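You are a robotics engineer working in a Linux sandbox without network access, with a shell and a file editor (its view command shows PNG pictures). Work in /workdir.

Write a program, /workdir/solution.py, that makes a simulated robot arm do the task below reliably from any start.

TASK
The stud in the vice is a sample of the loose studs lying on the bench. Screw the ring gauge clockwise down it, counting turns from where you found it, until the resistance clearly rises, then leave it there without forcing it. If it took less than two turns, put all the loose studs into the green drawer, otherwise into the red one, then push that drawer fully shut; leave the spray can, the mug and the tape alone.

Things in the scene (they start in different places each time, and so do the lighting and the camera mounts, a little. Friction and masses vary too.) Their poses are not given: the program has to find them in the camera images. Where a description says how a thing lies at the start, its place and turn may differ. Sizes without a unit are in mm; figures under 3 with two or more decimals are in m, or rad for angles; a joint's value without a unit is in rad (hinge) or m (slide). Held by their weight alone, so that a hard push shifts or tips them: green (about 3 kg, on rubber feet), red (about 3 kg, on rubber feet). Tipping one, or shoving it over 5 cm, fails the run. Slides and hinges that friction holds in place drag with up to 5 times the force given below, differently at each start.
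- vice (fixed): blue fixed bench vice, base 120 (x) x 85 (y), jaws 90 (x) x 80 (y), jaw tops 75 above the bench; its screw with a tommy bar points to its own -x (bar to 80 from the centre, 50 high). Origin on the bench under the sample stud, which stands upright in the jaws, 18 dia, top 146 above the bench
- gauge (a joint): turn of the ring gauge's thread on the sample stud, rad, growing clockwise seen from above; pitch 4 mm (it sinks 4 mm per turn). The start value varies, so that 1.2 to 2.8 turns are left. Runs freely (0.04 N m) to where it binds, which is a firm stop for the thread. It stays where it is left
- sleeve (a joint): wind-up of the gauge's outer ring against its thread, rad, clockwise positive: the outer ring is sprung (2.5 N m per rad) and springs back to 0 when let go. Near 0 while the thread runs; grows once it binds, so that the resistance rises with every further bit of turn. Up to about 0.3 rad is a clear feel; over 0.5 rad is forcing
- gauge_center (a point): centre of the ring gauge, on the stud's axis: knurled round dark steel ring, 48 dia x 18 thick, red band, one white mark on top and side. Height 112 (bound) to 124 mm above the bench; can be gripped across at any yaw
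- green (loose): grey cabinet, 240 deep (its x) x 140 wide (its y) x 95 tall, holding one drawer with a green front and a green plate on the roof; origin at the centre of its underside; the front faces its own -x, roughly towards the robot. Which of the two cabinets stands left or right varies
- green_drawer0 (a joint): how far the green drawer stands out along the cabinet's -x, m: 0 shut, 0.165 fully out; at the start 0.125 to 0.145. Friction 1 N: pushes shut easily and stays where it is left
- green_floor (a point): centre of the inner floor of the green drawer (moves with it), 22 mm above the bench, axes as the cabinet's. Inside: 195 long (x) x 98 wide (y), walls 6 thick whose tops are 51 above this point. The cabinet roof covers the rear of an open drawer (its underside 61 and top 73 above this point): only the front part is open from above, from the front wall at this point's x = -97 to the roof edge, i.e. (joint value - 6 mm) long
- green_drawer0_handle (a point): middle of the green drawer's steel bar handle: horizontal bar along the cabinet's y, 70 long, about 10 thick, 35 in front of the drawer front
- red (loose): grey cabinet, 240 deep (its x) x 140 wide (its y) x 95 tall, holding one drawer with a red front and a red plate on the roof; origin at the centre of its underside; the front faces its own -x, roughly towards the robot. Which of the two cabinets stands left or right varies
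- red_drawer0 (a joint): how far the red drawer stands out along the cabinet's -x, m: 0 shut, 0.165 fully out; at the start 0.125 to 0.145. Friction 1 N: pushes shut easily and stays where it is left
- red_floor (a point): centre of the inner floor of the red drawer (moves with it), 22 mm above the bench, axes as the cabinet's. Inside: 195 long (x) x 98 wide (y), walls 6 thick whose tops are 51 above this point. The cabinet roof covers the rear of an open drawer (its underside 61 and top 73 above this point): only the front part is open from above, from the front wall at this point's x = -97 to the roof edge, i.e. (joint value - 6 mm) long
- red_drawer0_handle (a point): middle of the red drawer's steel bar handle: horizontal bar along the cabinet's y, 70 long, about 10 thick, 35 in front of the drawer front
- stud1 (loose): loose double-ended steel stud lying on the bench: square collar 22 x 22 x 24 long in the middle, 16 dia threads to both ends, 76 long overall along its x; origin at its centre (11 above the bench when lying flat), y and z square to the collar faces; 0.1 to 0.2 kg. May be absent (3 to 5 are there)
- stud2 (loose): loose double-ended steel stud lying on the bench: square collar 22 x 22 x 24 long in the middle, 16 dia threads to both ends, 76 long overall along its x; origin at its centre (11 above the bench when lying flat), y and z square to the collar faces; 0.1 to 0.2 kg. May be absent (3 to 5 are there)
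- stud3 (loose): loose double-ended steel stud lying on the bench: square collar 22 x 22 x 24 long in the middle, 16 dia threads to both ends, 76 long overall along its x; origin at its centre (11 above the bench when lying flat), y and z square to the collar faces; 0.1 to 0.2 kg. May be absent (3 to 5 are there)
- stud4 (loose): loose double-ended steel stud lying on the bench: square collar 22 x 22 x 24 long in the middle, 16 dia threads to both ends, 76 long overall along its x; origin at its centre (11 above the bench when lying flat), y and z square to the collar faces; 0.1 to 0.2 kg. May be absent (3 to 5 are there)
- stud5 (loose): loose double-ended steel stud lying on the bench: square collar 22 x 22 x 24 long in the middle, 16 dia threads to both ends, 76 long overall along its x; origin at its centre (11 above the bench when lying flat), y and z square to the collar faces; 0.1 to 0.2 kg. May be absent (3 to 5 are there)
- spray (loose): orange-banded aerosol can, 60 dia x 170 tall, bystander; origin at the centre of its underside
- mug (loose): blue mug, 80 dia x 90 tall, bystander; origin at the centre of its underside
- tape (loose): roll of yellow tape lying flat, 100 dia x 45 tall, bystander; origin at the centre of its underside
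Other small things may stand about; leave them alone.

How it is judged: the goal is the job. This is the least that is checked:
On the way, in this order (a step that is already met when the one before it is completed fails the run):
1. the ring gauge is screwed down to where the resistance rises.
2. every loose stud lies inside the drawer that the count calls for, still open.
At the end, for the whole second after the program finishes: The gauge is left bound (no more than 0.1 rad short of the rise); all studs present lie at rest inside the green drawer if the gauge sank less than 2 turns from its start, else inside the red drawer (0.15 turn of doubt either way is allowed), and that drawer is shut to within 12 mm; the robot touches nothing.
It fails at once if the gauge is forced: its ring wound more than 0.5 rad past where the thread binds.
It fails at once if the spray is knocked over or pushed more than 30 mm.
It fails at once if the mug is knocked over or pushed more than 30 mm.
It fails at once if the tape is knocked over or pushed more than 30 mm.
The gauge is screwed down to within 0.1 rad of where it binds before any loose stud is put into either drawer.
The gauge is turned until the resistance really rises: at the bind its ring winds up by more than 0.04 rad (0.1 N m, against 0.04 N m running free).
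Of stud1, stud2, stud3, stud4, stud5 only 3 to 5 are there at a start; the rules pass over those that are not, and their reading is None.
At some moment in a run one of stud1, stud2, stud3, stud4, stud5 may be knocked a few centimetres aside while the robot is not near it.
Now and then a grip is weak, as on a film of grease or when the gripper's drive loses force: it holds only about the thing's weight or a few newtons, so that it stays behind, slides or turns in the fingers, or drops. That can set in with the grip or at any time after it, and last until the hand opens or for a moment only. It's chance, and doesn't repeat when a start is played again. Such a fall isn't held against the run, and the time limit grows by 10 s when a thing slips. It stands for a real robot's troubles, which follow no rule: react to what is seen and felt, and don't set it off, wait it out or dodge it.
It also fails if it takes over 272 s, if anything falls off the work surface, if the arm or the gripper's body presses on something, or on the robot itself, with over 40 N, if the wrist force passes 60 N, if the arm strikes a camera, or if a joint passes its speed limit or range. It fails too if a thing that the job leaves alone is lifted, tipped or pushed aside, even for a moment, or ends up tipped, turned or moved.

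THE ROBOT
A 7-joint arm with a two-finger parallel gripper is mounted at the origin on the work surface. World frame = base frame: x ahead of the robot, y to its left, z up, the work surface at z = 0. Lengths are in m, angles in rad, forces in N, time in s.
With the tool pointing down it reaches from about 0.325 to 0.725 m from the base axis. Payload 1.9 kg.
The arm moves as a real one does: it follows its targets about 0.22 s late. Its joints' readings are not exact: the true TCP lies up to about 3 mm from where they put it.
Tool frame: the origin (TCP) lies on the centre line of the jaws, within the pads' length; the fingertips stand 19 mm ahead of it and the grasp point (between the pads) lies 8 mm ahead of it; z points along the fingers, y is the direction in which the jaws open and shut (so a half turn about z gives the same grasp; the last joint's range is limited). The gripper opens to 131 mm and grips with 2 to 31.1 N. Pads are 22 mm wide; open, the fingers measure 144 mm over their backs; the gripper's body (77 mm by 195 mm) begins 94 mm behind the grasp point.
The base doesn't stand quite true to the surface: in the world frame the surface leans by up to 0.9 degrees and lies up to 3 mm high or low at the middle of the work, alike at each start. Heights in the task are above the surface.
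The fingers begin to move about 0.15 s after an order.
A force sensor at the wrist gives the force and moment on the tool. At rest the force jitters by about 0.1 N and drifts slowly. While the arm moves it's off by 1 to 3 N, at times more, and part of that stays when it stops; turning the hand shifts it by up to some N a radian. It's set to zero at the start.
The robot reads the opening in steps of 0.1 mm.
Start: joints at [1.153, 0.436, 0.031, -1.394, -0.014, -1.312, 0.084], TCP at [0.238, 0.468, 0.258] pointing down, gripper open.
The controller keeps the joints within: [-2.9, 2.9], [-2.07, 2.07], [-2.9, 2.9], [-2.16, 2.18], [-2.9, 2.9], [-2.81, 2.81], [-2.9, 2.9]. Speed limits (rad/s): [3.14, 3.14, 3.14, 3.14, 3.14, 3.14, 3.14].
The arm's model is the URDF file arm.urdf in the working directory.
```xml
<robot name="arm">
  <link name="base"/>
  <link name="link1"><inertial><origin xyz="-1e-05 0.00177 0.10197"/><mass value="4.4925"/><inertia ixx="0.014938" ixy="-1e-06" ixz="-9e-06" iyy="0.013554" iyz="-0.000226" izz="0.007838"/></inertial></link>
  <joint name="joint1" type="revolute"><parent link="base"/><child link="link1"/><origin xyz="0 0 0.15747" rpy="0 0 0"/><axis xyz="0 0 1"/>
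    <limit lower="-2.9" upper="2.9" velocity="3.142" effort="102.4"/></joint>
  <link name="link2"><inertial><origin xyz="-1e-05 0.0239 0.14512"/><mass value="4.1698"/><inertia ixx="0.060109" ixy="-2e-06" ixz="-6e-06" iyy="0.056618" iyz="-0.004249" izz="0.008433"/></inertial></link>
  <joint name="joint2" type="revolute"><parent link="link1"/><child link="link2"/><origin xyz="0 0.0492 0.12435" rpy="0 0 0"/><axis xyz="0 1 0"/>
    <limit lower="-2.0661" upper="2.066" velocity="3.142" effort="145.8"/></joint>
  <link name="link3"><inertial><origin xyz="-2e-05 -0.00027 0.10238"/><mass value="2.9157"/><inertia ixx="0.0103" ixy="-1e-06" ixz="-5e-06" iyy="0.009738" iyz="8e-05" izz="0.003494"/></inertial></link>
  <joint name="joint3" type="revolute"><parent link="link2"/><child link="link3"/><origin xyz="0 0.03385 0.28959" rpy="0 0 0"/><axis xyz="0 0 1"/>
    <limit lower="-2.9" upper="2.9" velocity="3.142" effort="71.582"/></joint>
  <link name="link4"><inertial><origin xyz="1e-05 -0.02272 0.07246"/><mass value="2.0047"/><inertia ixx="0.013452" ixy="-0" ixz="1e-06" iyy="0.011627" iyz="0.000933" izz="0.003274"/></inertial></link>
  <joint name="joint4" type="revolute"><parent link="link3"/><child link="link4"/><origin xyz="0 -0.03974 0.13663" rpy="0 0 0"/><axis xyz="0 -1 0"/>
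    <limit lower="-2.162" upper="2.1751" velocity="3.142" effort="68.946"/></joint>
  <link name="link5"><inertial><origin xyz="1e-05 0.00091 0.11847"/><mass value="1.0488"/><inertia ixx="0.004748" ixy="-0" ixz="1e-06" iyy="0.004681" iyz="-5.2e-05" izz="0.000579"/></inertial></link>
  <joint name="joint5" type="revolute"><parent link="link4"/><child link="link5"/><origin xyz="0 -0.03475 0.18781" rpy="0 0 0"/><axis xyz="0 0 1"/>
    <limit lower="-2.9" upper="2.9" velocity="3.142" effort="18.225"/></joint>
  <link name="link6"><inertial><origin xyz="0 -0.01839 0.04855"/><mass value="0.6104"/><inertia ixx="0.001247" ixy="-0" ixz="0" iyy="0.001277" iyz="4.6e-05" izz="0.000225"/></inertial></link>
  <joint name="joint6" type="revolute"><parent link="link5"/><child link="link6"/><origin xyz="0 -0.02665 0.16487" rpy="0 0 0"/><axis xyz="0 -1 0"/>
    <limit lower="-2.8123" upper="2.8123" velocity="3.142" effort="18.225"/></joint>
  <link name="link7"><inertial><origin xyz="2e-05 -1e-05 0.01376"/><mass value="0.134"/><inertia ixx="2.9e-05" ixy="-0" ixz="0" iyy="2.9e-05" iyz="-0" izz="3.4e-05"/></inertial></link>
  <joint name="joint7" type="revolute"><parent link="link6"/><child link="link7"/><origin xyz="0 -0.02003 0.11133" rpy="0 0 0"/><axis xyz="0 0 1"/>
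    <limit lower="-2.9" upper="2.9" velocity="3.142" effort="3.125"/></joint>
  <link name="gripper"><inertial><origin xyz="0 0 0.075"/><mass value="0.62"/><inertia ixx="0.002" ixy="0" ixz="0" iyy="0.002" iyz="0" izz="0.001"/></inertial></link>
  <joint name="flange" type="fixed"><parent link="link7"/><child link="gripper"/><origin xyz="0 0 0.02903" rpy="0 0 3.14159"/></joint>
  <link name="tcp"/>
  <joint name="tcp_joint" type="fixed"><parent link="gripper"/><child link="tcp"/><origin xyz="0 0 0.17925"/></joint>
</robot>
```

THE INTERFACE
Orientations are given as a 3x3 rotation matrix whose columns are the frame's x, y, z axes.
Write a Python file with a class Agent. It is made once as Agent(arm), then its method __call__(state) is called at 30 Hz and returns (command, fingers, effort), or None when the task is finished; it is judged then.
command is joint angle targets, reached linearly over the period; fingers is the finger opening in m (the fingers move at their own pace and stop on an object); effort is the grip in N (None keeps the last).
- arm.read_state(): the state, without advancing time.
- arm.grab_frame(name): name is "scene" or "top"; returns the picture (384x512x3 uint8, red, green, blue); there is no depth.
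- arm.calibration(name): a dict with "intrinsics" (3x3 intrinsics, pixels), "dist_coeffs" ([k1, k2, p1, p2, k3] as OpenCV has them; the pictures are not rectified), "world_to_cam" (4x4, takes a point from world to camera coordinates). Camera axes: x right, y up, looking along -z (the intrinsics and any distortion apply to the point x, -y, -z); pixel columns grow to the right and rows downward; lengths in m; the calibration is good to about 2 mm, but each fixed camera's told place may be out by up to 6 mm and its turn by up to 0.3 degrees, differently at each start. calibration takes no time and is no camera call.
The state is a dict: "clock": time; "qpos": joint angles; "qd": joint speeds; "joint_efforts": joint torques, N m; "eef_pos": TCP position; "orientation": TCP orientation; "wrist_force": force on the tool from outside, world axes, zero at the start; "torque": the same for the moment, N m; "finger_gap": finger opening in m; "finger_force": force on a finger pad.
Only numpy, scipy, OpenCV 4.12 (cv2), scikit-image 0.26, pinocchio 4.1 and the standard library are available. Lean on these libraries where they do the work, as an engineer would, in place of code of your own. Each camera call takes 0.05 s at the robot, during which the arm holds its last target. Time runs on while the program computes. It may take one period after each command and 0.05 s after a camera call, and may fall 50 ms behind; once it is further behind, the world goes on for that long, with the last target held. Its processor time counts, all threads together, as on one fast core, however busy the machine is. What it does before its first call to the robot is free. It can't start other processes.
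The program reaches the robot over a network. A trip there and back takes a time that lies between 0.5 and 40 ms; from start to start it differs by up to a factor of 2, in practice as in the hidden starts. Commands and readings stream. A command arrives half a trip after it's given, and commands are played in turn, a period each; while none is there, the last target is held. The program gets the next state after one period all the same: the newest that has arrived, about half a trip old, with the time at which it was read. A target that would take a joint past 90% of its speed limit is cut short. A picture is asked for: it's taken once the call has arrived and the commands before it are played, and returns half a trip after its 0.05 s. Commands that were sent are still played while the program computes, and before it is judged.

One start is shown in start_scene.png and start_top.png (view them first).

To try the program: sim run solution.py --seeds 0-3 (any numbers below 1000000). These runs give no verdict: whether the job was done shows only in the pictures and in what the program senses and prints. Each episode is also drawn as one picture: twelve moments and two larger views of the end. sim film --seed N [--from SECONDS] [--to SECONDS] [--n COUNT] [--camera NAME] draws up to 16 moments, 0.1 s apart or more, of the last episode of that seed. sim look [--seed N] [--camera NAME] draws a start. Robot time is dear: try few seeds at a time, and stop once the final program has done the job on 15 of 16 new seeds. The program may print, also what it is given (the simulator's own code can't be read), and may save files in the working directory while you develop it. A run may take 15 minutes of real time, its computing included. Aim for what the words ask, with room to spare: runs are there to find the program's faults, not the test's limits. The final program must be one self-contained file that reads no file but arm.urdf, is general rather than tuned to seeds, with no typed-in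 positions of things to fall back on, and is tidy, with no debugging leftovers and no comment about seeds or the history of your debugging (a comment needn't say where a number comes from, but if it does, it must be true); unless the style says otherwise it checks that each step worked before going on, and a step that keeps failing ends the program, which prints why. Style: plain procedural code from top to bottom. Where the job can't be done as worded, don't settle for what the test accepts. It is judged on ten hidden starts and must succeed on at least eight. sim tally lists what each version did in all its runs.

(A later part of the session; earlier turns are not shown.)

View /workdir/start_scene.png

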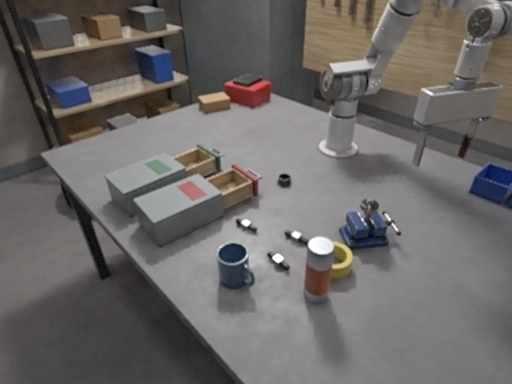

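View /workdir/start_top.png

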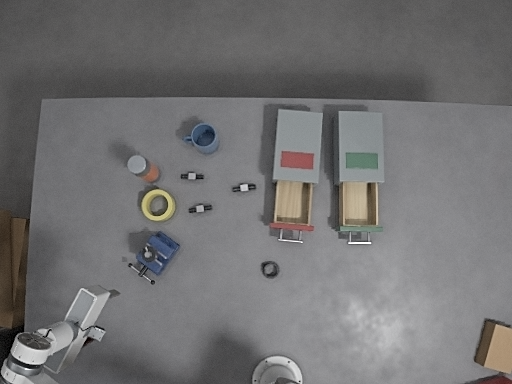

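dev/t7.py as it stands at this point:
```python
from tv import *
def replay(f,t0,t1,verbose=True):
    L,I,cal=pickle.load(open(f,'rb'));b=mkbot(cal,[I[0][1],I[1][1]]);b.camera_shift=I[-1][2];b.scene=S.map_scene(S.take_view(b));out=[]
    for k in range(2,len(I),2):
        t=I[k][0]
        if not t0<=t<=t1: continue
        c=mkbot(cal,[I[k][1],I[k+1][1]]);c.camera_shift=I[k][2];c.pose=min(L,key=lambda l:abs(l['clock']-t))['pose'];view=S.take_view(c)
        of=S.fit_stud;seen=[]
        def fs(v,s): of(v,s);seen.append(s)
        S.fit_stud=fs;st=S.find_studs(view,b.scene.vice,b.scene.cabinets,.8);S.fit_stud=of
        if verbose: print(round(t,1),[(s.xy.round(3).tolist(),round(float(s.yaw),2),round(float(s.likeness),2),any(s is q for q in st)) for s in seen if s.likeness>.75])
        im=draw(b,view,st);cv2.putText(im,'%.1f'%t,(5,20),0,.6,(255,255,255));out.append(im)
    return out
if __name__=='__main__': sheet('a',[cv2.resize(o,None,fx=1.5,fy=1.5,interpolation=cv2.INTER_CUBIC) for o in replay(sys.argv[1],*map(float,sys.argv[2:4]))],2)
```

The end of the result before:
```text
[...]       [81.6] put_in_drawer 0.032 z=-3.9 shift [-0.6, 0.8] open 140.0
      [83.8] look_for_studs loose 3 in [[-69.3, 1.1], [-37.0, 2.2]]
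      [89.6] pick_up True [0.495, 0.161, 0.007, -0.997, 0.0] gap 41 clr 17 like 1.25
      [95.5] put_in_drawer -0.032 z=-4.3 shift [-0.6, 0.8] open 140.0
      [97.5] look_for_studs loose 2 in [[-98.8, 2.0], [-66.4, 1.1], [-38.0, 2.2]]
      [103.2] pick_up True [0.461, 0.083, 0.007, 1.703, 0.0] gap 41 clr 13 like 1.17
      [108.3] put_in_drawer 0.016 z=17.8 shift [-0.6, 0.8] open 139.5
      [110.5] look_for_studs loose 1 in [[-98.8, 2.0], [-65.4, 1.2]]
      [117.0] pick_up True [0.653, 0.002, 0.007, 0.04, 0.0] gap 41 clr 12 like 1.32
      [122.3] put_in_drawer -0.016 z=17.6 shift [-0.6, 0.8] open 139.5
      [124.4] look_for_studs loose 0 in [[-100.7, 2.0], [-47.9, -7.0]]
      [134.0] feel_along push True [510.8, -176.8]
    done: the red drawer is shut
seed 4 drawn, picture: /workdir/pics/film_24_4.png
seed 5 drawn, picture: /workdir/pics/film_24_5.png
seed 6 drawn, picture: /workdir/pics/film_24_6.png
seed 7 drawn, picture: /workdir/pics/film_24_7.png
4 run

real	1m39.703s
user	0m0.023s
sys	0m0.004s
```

```bash
cd /workdir; cp dev/run.py dev/inject.py; cat >> dev/inject.py <<'E'
Base=Agent
class Agent(Base):
    def __init__(s,arm):
        super().__init__(arm);s.n={};s.cur=None;s.until=0;s.done=set()
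        for name in('turn_gauge','put_in_drawer','pick_up'):
            def mk(name,f):
                def g(*a):
                    s.n[name]=s.n.get(name,0)+1;s.cur=(name,s.n[name]);s.t0=a[0].state['clock'];s.a=a
                    r=yield from f(*a);s.cur=None;return r
                return g
            setattr(S,name,mk(name,getattr(S,name)))
    def __call__(s,st):
        r=super().__call__(st)
        if r is None: return r
        q,f,e=r;t=st['clock'];p=st['eef_pos']
        if s.cur in(('turn_gauge',1),('turn_gauge',2)) and t-s.t0>2.5 and f==0:
            if s.cur[1]==2: e=2
            elif t-s.t0<5: f=.052
        def drop(c):
            if c and s.cur not in s.done: s.done.add(s.cur);s.until=t+.35;print('  INJECT',s.cur,round(t,1),p.round(3))
        if s.cur==('pick_up',1): drop(f==0 and st['finger_force']>25 and p[2]>.03)
        if s.cur==('put_in_drawer',1): drop(t-s.t0>.7)
        if s.cur==('put_in_drawer',3): drop(abs(S.to_local(s.a[2],p[:2])[1])<.02)
        if s.cur==('put_in_drawer',5): drop(abs(S.to_local(s.a[2],p[:2])[1])<.16)
        if t<s.until: f=.027
        return q,f,e
E
time sim run dev/inject.py --seeds 8-11
```

```text
seed 8: ran (152.61 s, 2.17 s of it while the program computed)
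  peaks (forces smoothed over 0.04 s; joint_speed as a share of its limit): {'wrist_N': 15.35, 'joint_speed': 0.82}
  printed:
    /workdir/data/r_223502242880.pkl
    3 loose studs in sight
      [11.4] centre_on_gauge shift [-3.3, 3.2]
      [15.6] feel_gauge_top 141.4
    the resistance rose by 0.30 N m
      [65.4] feel_gauge_top 131.5
    the hand made 2.80 turns and the gauge sank by 2.49 turns
    the gauge took 2.49 turns: the studs go into the red drawer
      [67.7] look_for_studs loose 3 in []
      [73.5] pick_up True [0.552, 0.102, 0.007, 0.785, 0.0] gap 41 clr 47 like 1.32
      INJECT ('put_in_drawer', 1) 74.2 [0.473 0.018 0.149]
    the stud slipped out on the way
      [75.2] put_in_drawer None z=104.5 shift [0.0, 0.0] open 133.5
      [76.7] look_for_studs loose 3 in []
      [82.5] pick_up True [0.449, 0.067, 0.007, 0.821, 0.0] gap 41 clr 12 like 1.31
      [89.6] put_in_drawer 0.0 z=-5.6 shift [0.0, 0.0] open 133.5
      [91.9] look_for_studs loose 2 in [[-67.4, 2.8]]
      [99.4] pick_up True [0.7, 0.035, 0.007, -0.632, 0.0] gap 41 clr 8 like 1.26
      INJECT ('put_in_drawer', 3) 103.3 [ 0.495 -0.315  0.144]
    the stud slipped out on the way
      [106.1] put_in_drawer None z=19.2 shift [3.4, -3.0] open 133.5
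      [108.4] look_for_studs loose 1 in []
      [114.0] pick_up True [0.434, -0.039, 0.007, -1.052, 0.0] gap 96 clr 9 like 1.32
      [120.7] look_for_studs loose 1 in []
      [126.2] pick_up True [0.458, 0.041, 0.007, 1.639, 0.0] gap 41 clr 12 like 1.30
      [131.9] put_in_drawer 0.032 z=22.6 shift [3.4, -3.0] open 133.0
      [136.9] look_for_studs loose 0 in [[-18.2, -3.2], [-53.4, -2.7]]
      [148.7] feel_along push True [479.6, -329.6]
    done: the red drawer is shut
seed 9: ran (139.06 s, 2.07 s of it while the program computed)
  peaks (forces smoothed over 0.04 s; joint_speed as a share of its limit): {'wrist_N': 13.39, 'joint_speed': 0.82}
  printed:
    /workdir/data/r_223502468586.pkl
    4 loose studs in sight
      [11.3] centre_on_gauge shift [-9.2, -2.1]
      [15.8] feel_gauge_top 136.7
    the resistance rose by 0.33 N m
      [50.7] feel_gauge_top 130.8
    the hand made 1.78 turns and the gauge sank by 1.47 turns
    the gauge took 1.47 turns: the studs go into the green drawer
      [52.9] look_for_studs loose 4 in []
      INJECT ('pick_up', 1) 58.4 [0.532 0.217 0.03 ]
      [58.8] pick_up True [0.534, 0.217, 0.007, -1.02, 0.0] gap 41 clr 36 like 1.31
      INJECT ('put_in_drawer', 1) 59.5 [0.555 0.087 0.147]
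    the stud slipped out on the way
      [64.2] put_in_drawer None z=-4.7 shift [0.0, 0.0] open 145.0
      [66.3] look_for_studs loose 4 in []
      [72.1] pick_up True [0.515, 0.209, 0.007, -1.164, 0.0] gap 41 clr 48 like 1.31
      [78.1] put_in_drawer 0.0 z=-4.2 shift [0.0, 0.0] open 145.5
      [80.1] look_for_studs loose 3 in [[-71.3, 0.6]]
      [86.3] pick_up True [0.619, 0.131, 0.007, 0.917, 0.0] gap 41 clr 55 like 1.27
      INJECT ('put_in_drawer', 3) 87.5 [ 0.549 -0.15   0.148]
    the stud slipped out on the way
      [91.6] put_in_drawer None z=-4.8 shift [1.6, -0.5] open 145.5
      [93.8] look_for_studs loose 2 in [[-71.3, 0.6], [-0.5, -1.8]]
      [99.6] pick_up True [0.545, 0.063, 0.007, -0.057, 0.0] gap 41 clr 54 like 1.21
      [105.3] put_in_drawer 0.032 z=-4.2 shift [1.6, -0.5] open 146.0
      [107.5] look_for_studs loose 1 in [[-38.2, -4.9], [-72.2, 0.6], [-1.5, -1.9]]
      [113.5] pick_up True [0.522, 0.328, 0.007, 1.312, 0.0] gap 41 clr 9 like 1.24
      INJECT ('put_in_drawer', 5) 114.7 [ 0.545 -0.014  0.148]
    the stud slipped out on the way
      [119.3] put_in_drawer None z=-4.8 shift [1.6, -0.5] open 146.0
      [124.0] look_for_studs loose 0 in [[-75.2, 2.3], [-35.5, -7.9]]
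      [135.3] feel_along push True [509.2, -172.7]
    done: the green drawer is shut
seed 10: ran (136.86 s, 1.87 s of it while the program computed)
  peaks (forces smoothed over 0.04 s; joint_speed as a share of its limit): {'wrist_N': 11.79, 'joint_speed': 0.82}
  printed:
    /workdir/data/r_223502163836.pkl
    3 loose studs in sight
      [11.4] centre_on_gauge shift [-1.4, 1.3]
      [15.9] feel_gauge_top 135.7
    the resistance rose by 0.33 N m
      [52.4] feel_gauge_top 129.3
    the hand made 1.90 turns and the gauge sank by 1.59 turns
    the gauge took 1.59 turns: the studs go into the green drawer
      [54.7] look_for_studs loose 3 in []
      INJECT ('pick_up', 1) 60.4 [ 0.539 -0.006  0.031]
      [60.8] pick_up True [0.541, -0.006, 0.007, -0.849, 0.0] gap 41 clr 33 like 1.37
      INJECT ('put_in_drawer', 1) 61.5 [ 0.449 -0.056  0.149]
    the stud slipped out on the way
      [61.5] put_in_drawer None z=104.5 shift [0.0, 0.0] open 142.0
      [62.6] look_for_studs loose 3 in []
      [73.2] pick_up True [0.747, 0.038, 0.007, -0.972, 0.0] gap 41 clr 25 like 1.36
      [84.7] put_in_drawer 0.0 z=-7.3 shift [0.0, 0.0] open 142.5
      [87.2] look_for_studs loose 2 in [[-71.6, 3.6]]
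      [93.1] pick_up True [0.512, -0.025, 0.007, -1.354, 0.0] gap 41 clr 24 like 1.35
      INJECT ('put_in_drawer', 3) 95.8 [ 0.49  -0.386  0.143]
    the stud slipped out on the way
      [98.8] put_in_drawer None z=14.4 shift [3.4, -3.4] open 143.0
      [101.4] look_for_studs loose 1 in [[-34.3, 2.3], [-70.6, 3.6]]
      [107.3] pick_up True [0.476, 0.138, 0.007, 1.599, 0.0] gap 41 clr 15 like 1.25
      [115.0] put_in_drawer -0.032 z=-7.5 shift [3.4, -3.4] open 143.0
      [120.5] look_for_studs loose 0 in [[-100.4, -0.5], [-34.3, 2.3], [-66.7, 4.3]]
      [132.8] feel_along push True [476.2, -404.7]
    done: the green drawer is shut
seed 11: ran (145.9 s, 1.94 s of it while the program computed)
  peaks (forces smoothed over 0.04 s; joint_speed as a share of its limit): {'wrist_N': 14.84, 'joint_speed': 0.82}
  printed:
    /workdir/data/r_223502301782.pkl
    3 loose studs in sight
      [11.5] centre_on_gauge shift [5.7, 2.3]
      [15.6] feel_gauge_top 140.4
    the resistance rose by 0.31 N m
      [63.9] feel_gauge_top 130.9
    the hand made 2.67 turns and the gauge sank by 2.36 turns
    the gauge took 2.36 turns: the studs go into the red drawer
      [66.1] look_for_studs loose 3 in []
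      INJECT ('pick_up', 1) 72.1 [0.63  0.059 0.031]
      [72.5] pick_up True [0.631, 0.059, 0.007, -1.418, 0.0] gap 41 clr 41 like 1.29
      INJECT ('put_in_drawer', 1) 73.2 [0.551 0.044 0.149]
    the stud slipped out on the way
      [74.5] put_in_drawer None z=104.5 shift [0.0, 0.0] open 140.5
      [75.6] look_for_studs loose 3 in []
      [81.9] pick_up True [0.626, 0.059, 0.007, -1.389, 0.0] gap 41 clr 40 like 1.28
      [89.7] put_in_drawer 0.0 z=-5.8 shift [0.0, 0.0] open 140.5
      [92.1] look_for_studs loose 2 in [[-67.1, 0.3]]
      [97.9] pick_up True [0.471, 0.146, 0.007, -1.009, 0.0] gap 41 clr 14 like 1.22
      INJECT ('put_in_drawer', 3) 100.7 [ 0.564 -0.25   0.143]
    the stud slipped out on the way
      [103.7] put_in_drawer None z=15.9 shift [-0.1, -0.3] open 140.5
      [106.4] look_for_studs loose 1 in []
      [115.7] pick_up True [0.722, 0.165, 0.007, 1.102, 0.0] gap 41 clr 14 like 1.35
      [125.1] put_in_drawer 0.032 z=16.1 shift [-0.1, -0.3] open 140.5
      [130.4] look_for_studs loose 0 in []
      [141.7] feel_along push True [563.8, -267.4]
    done: the red drawer is shut
seed 8 drawn, picture: /workdir/pics/film_28_8.png
seed 9 drawn, picture: /workdir/pics/film_28_9.png
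seed 10 drawn, picture: /workdir/pics/film_28_10.png
seed 11 drawn, picture: /workdir/pics/film_28_11.png
4 run

real	1m55.569s
user	0m0.021s
sys	0m0.012s
```

```bash
cd /workdir/dev; cat > t8.py <<'E'
from t7 import *
out=[]
for f,t0 in (('r_223502242880',76),('r_223502468586',90),('r_223502163836',100),('r_223502301782',100)):
    o=replay('data/'+f+'.pkl',t0,200,False);o=[cv2.resize(x[90:300,270:560],None,fx=1.3,fy=1.3,interpolation=cv2.INTER_CUBIC) for x in o]
    if len(o)>5:o=[o[0],o[2],o[3],o[-2],o[-1]]
    out+=o+[o[0]*0]*(5-len(o))
sheet('a',out,5)
E
python3 t8.py
```

View /workdir/pics/a.png

View /workdir/pics/film_28_8.png

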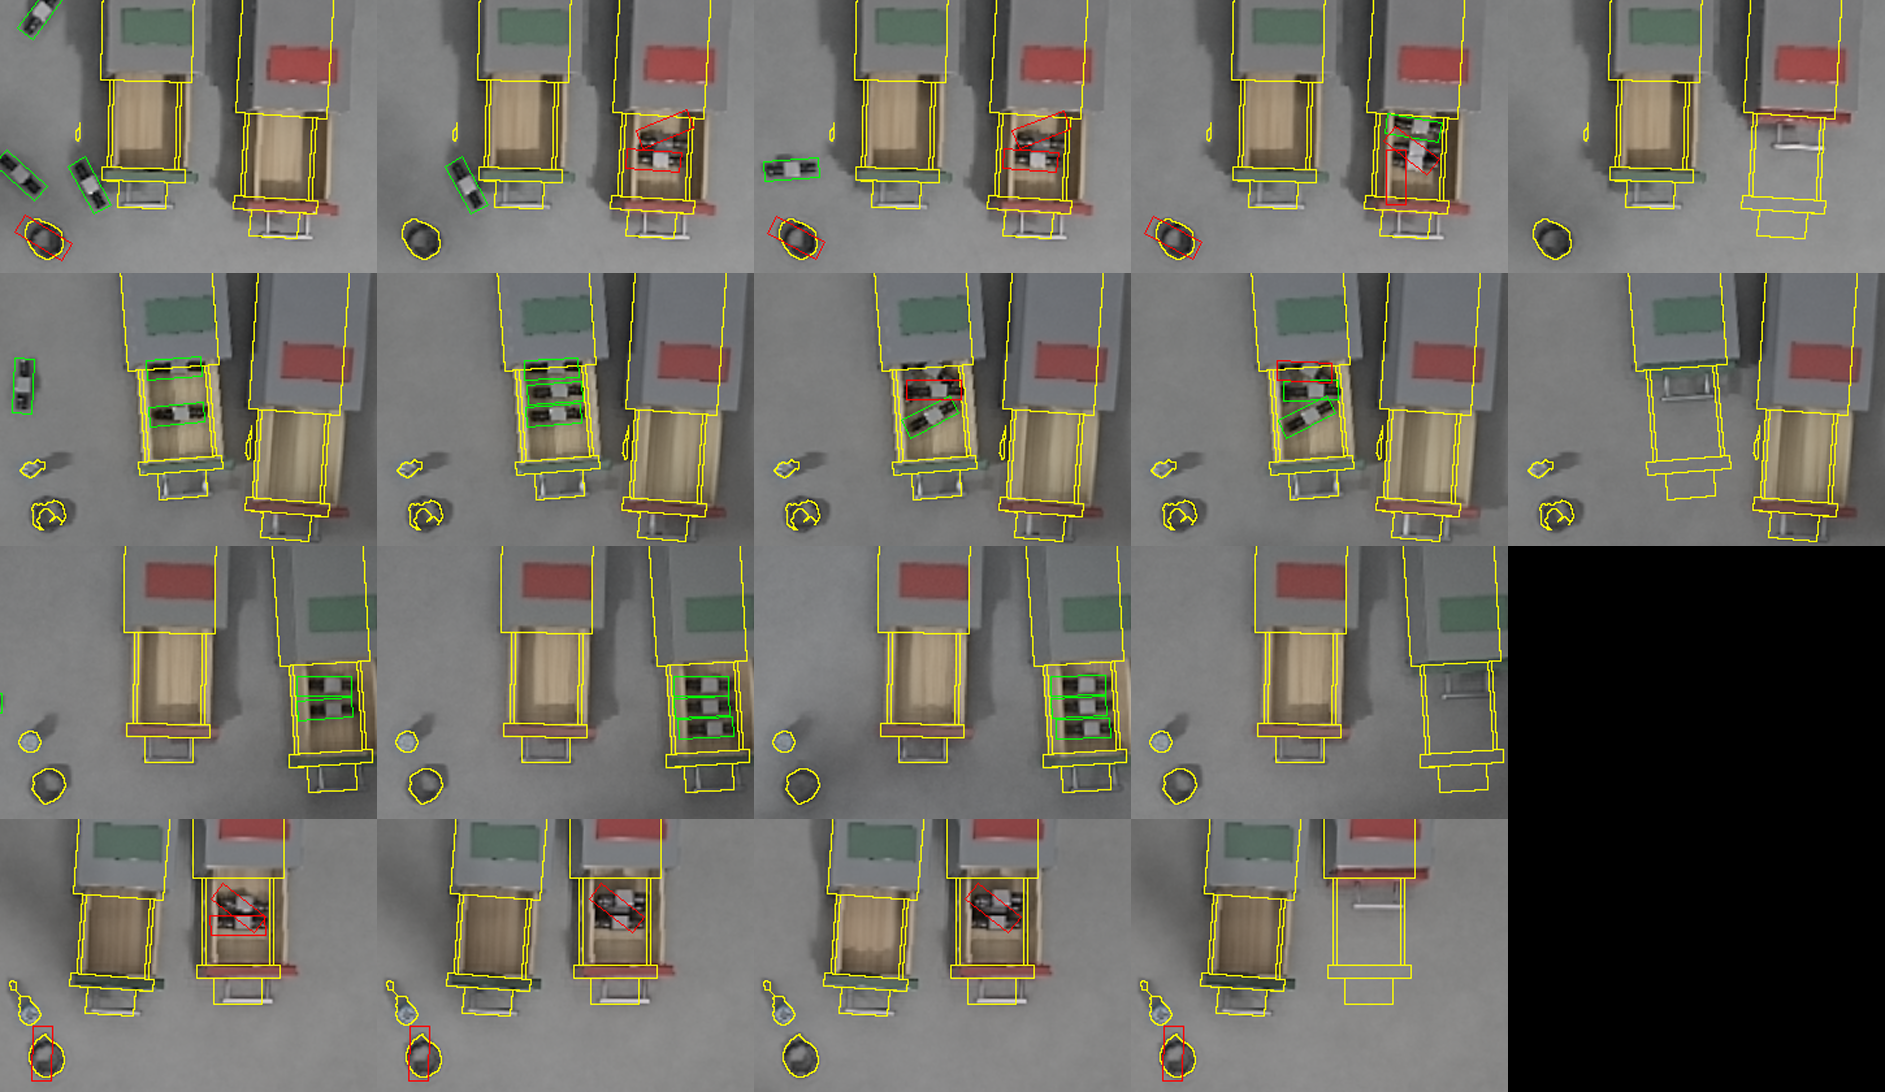

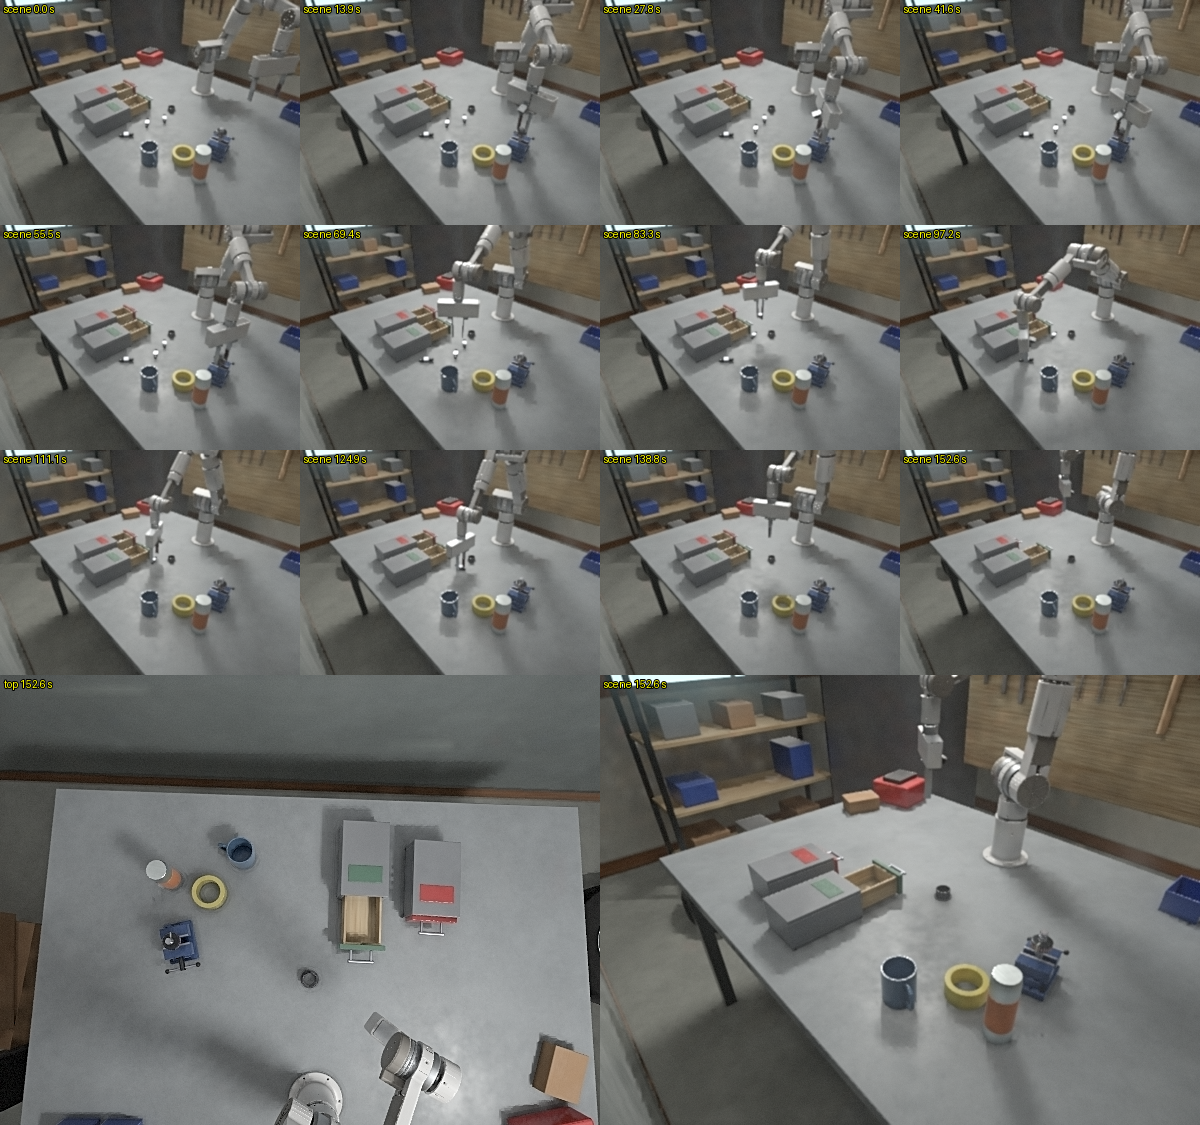

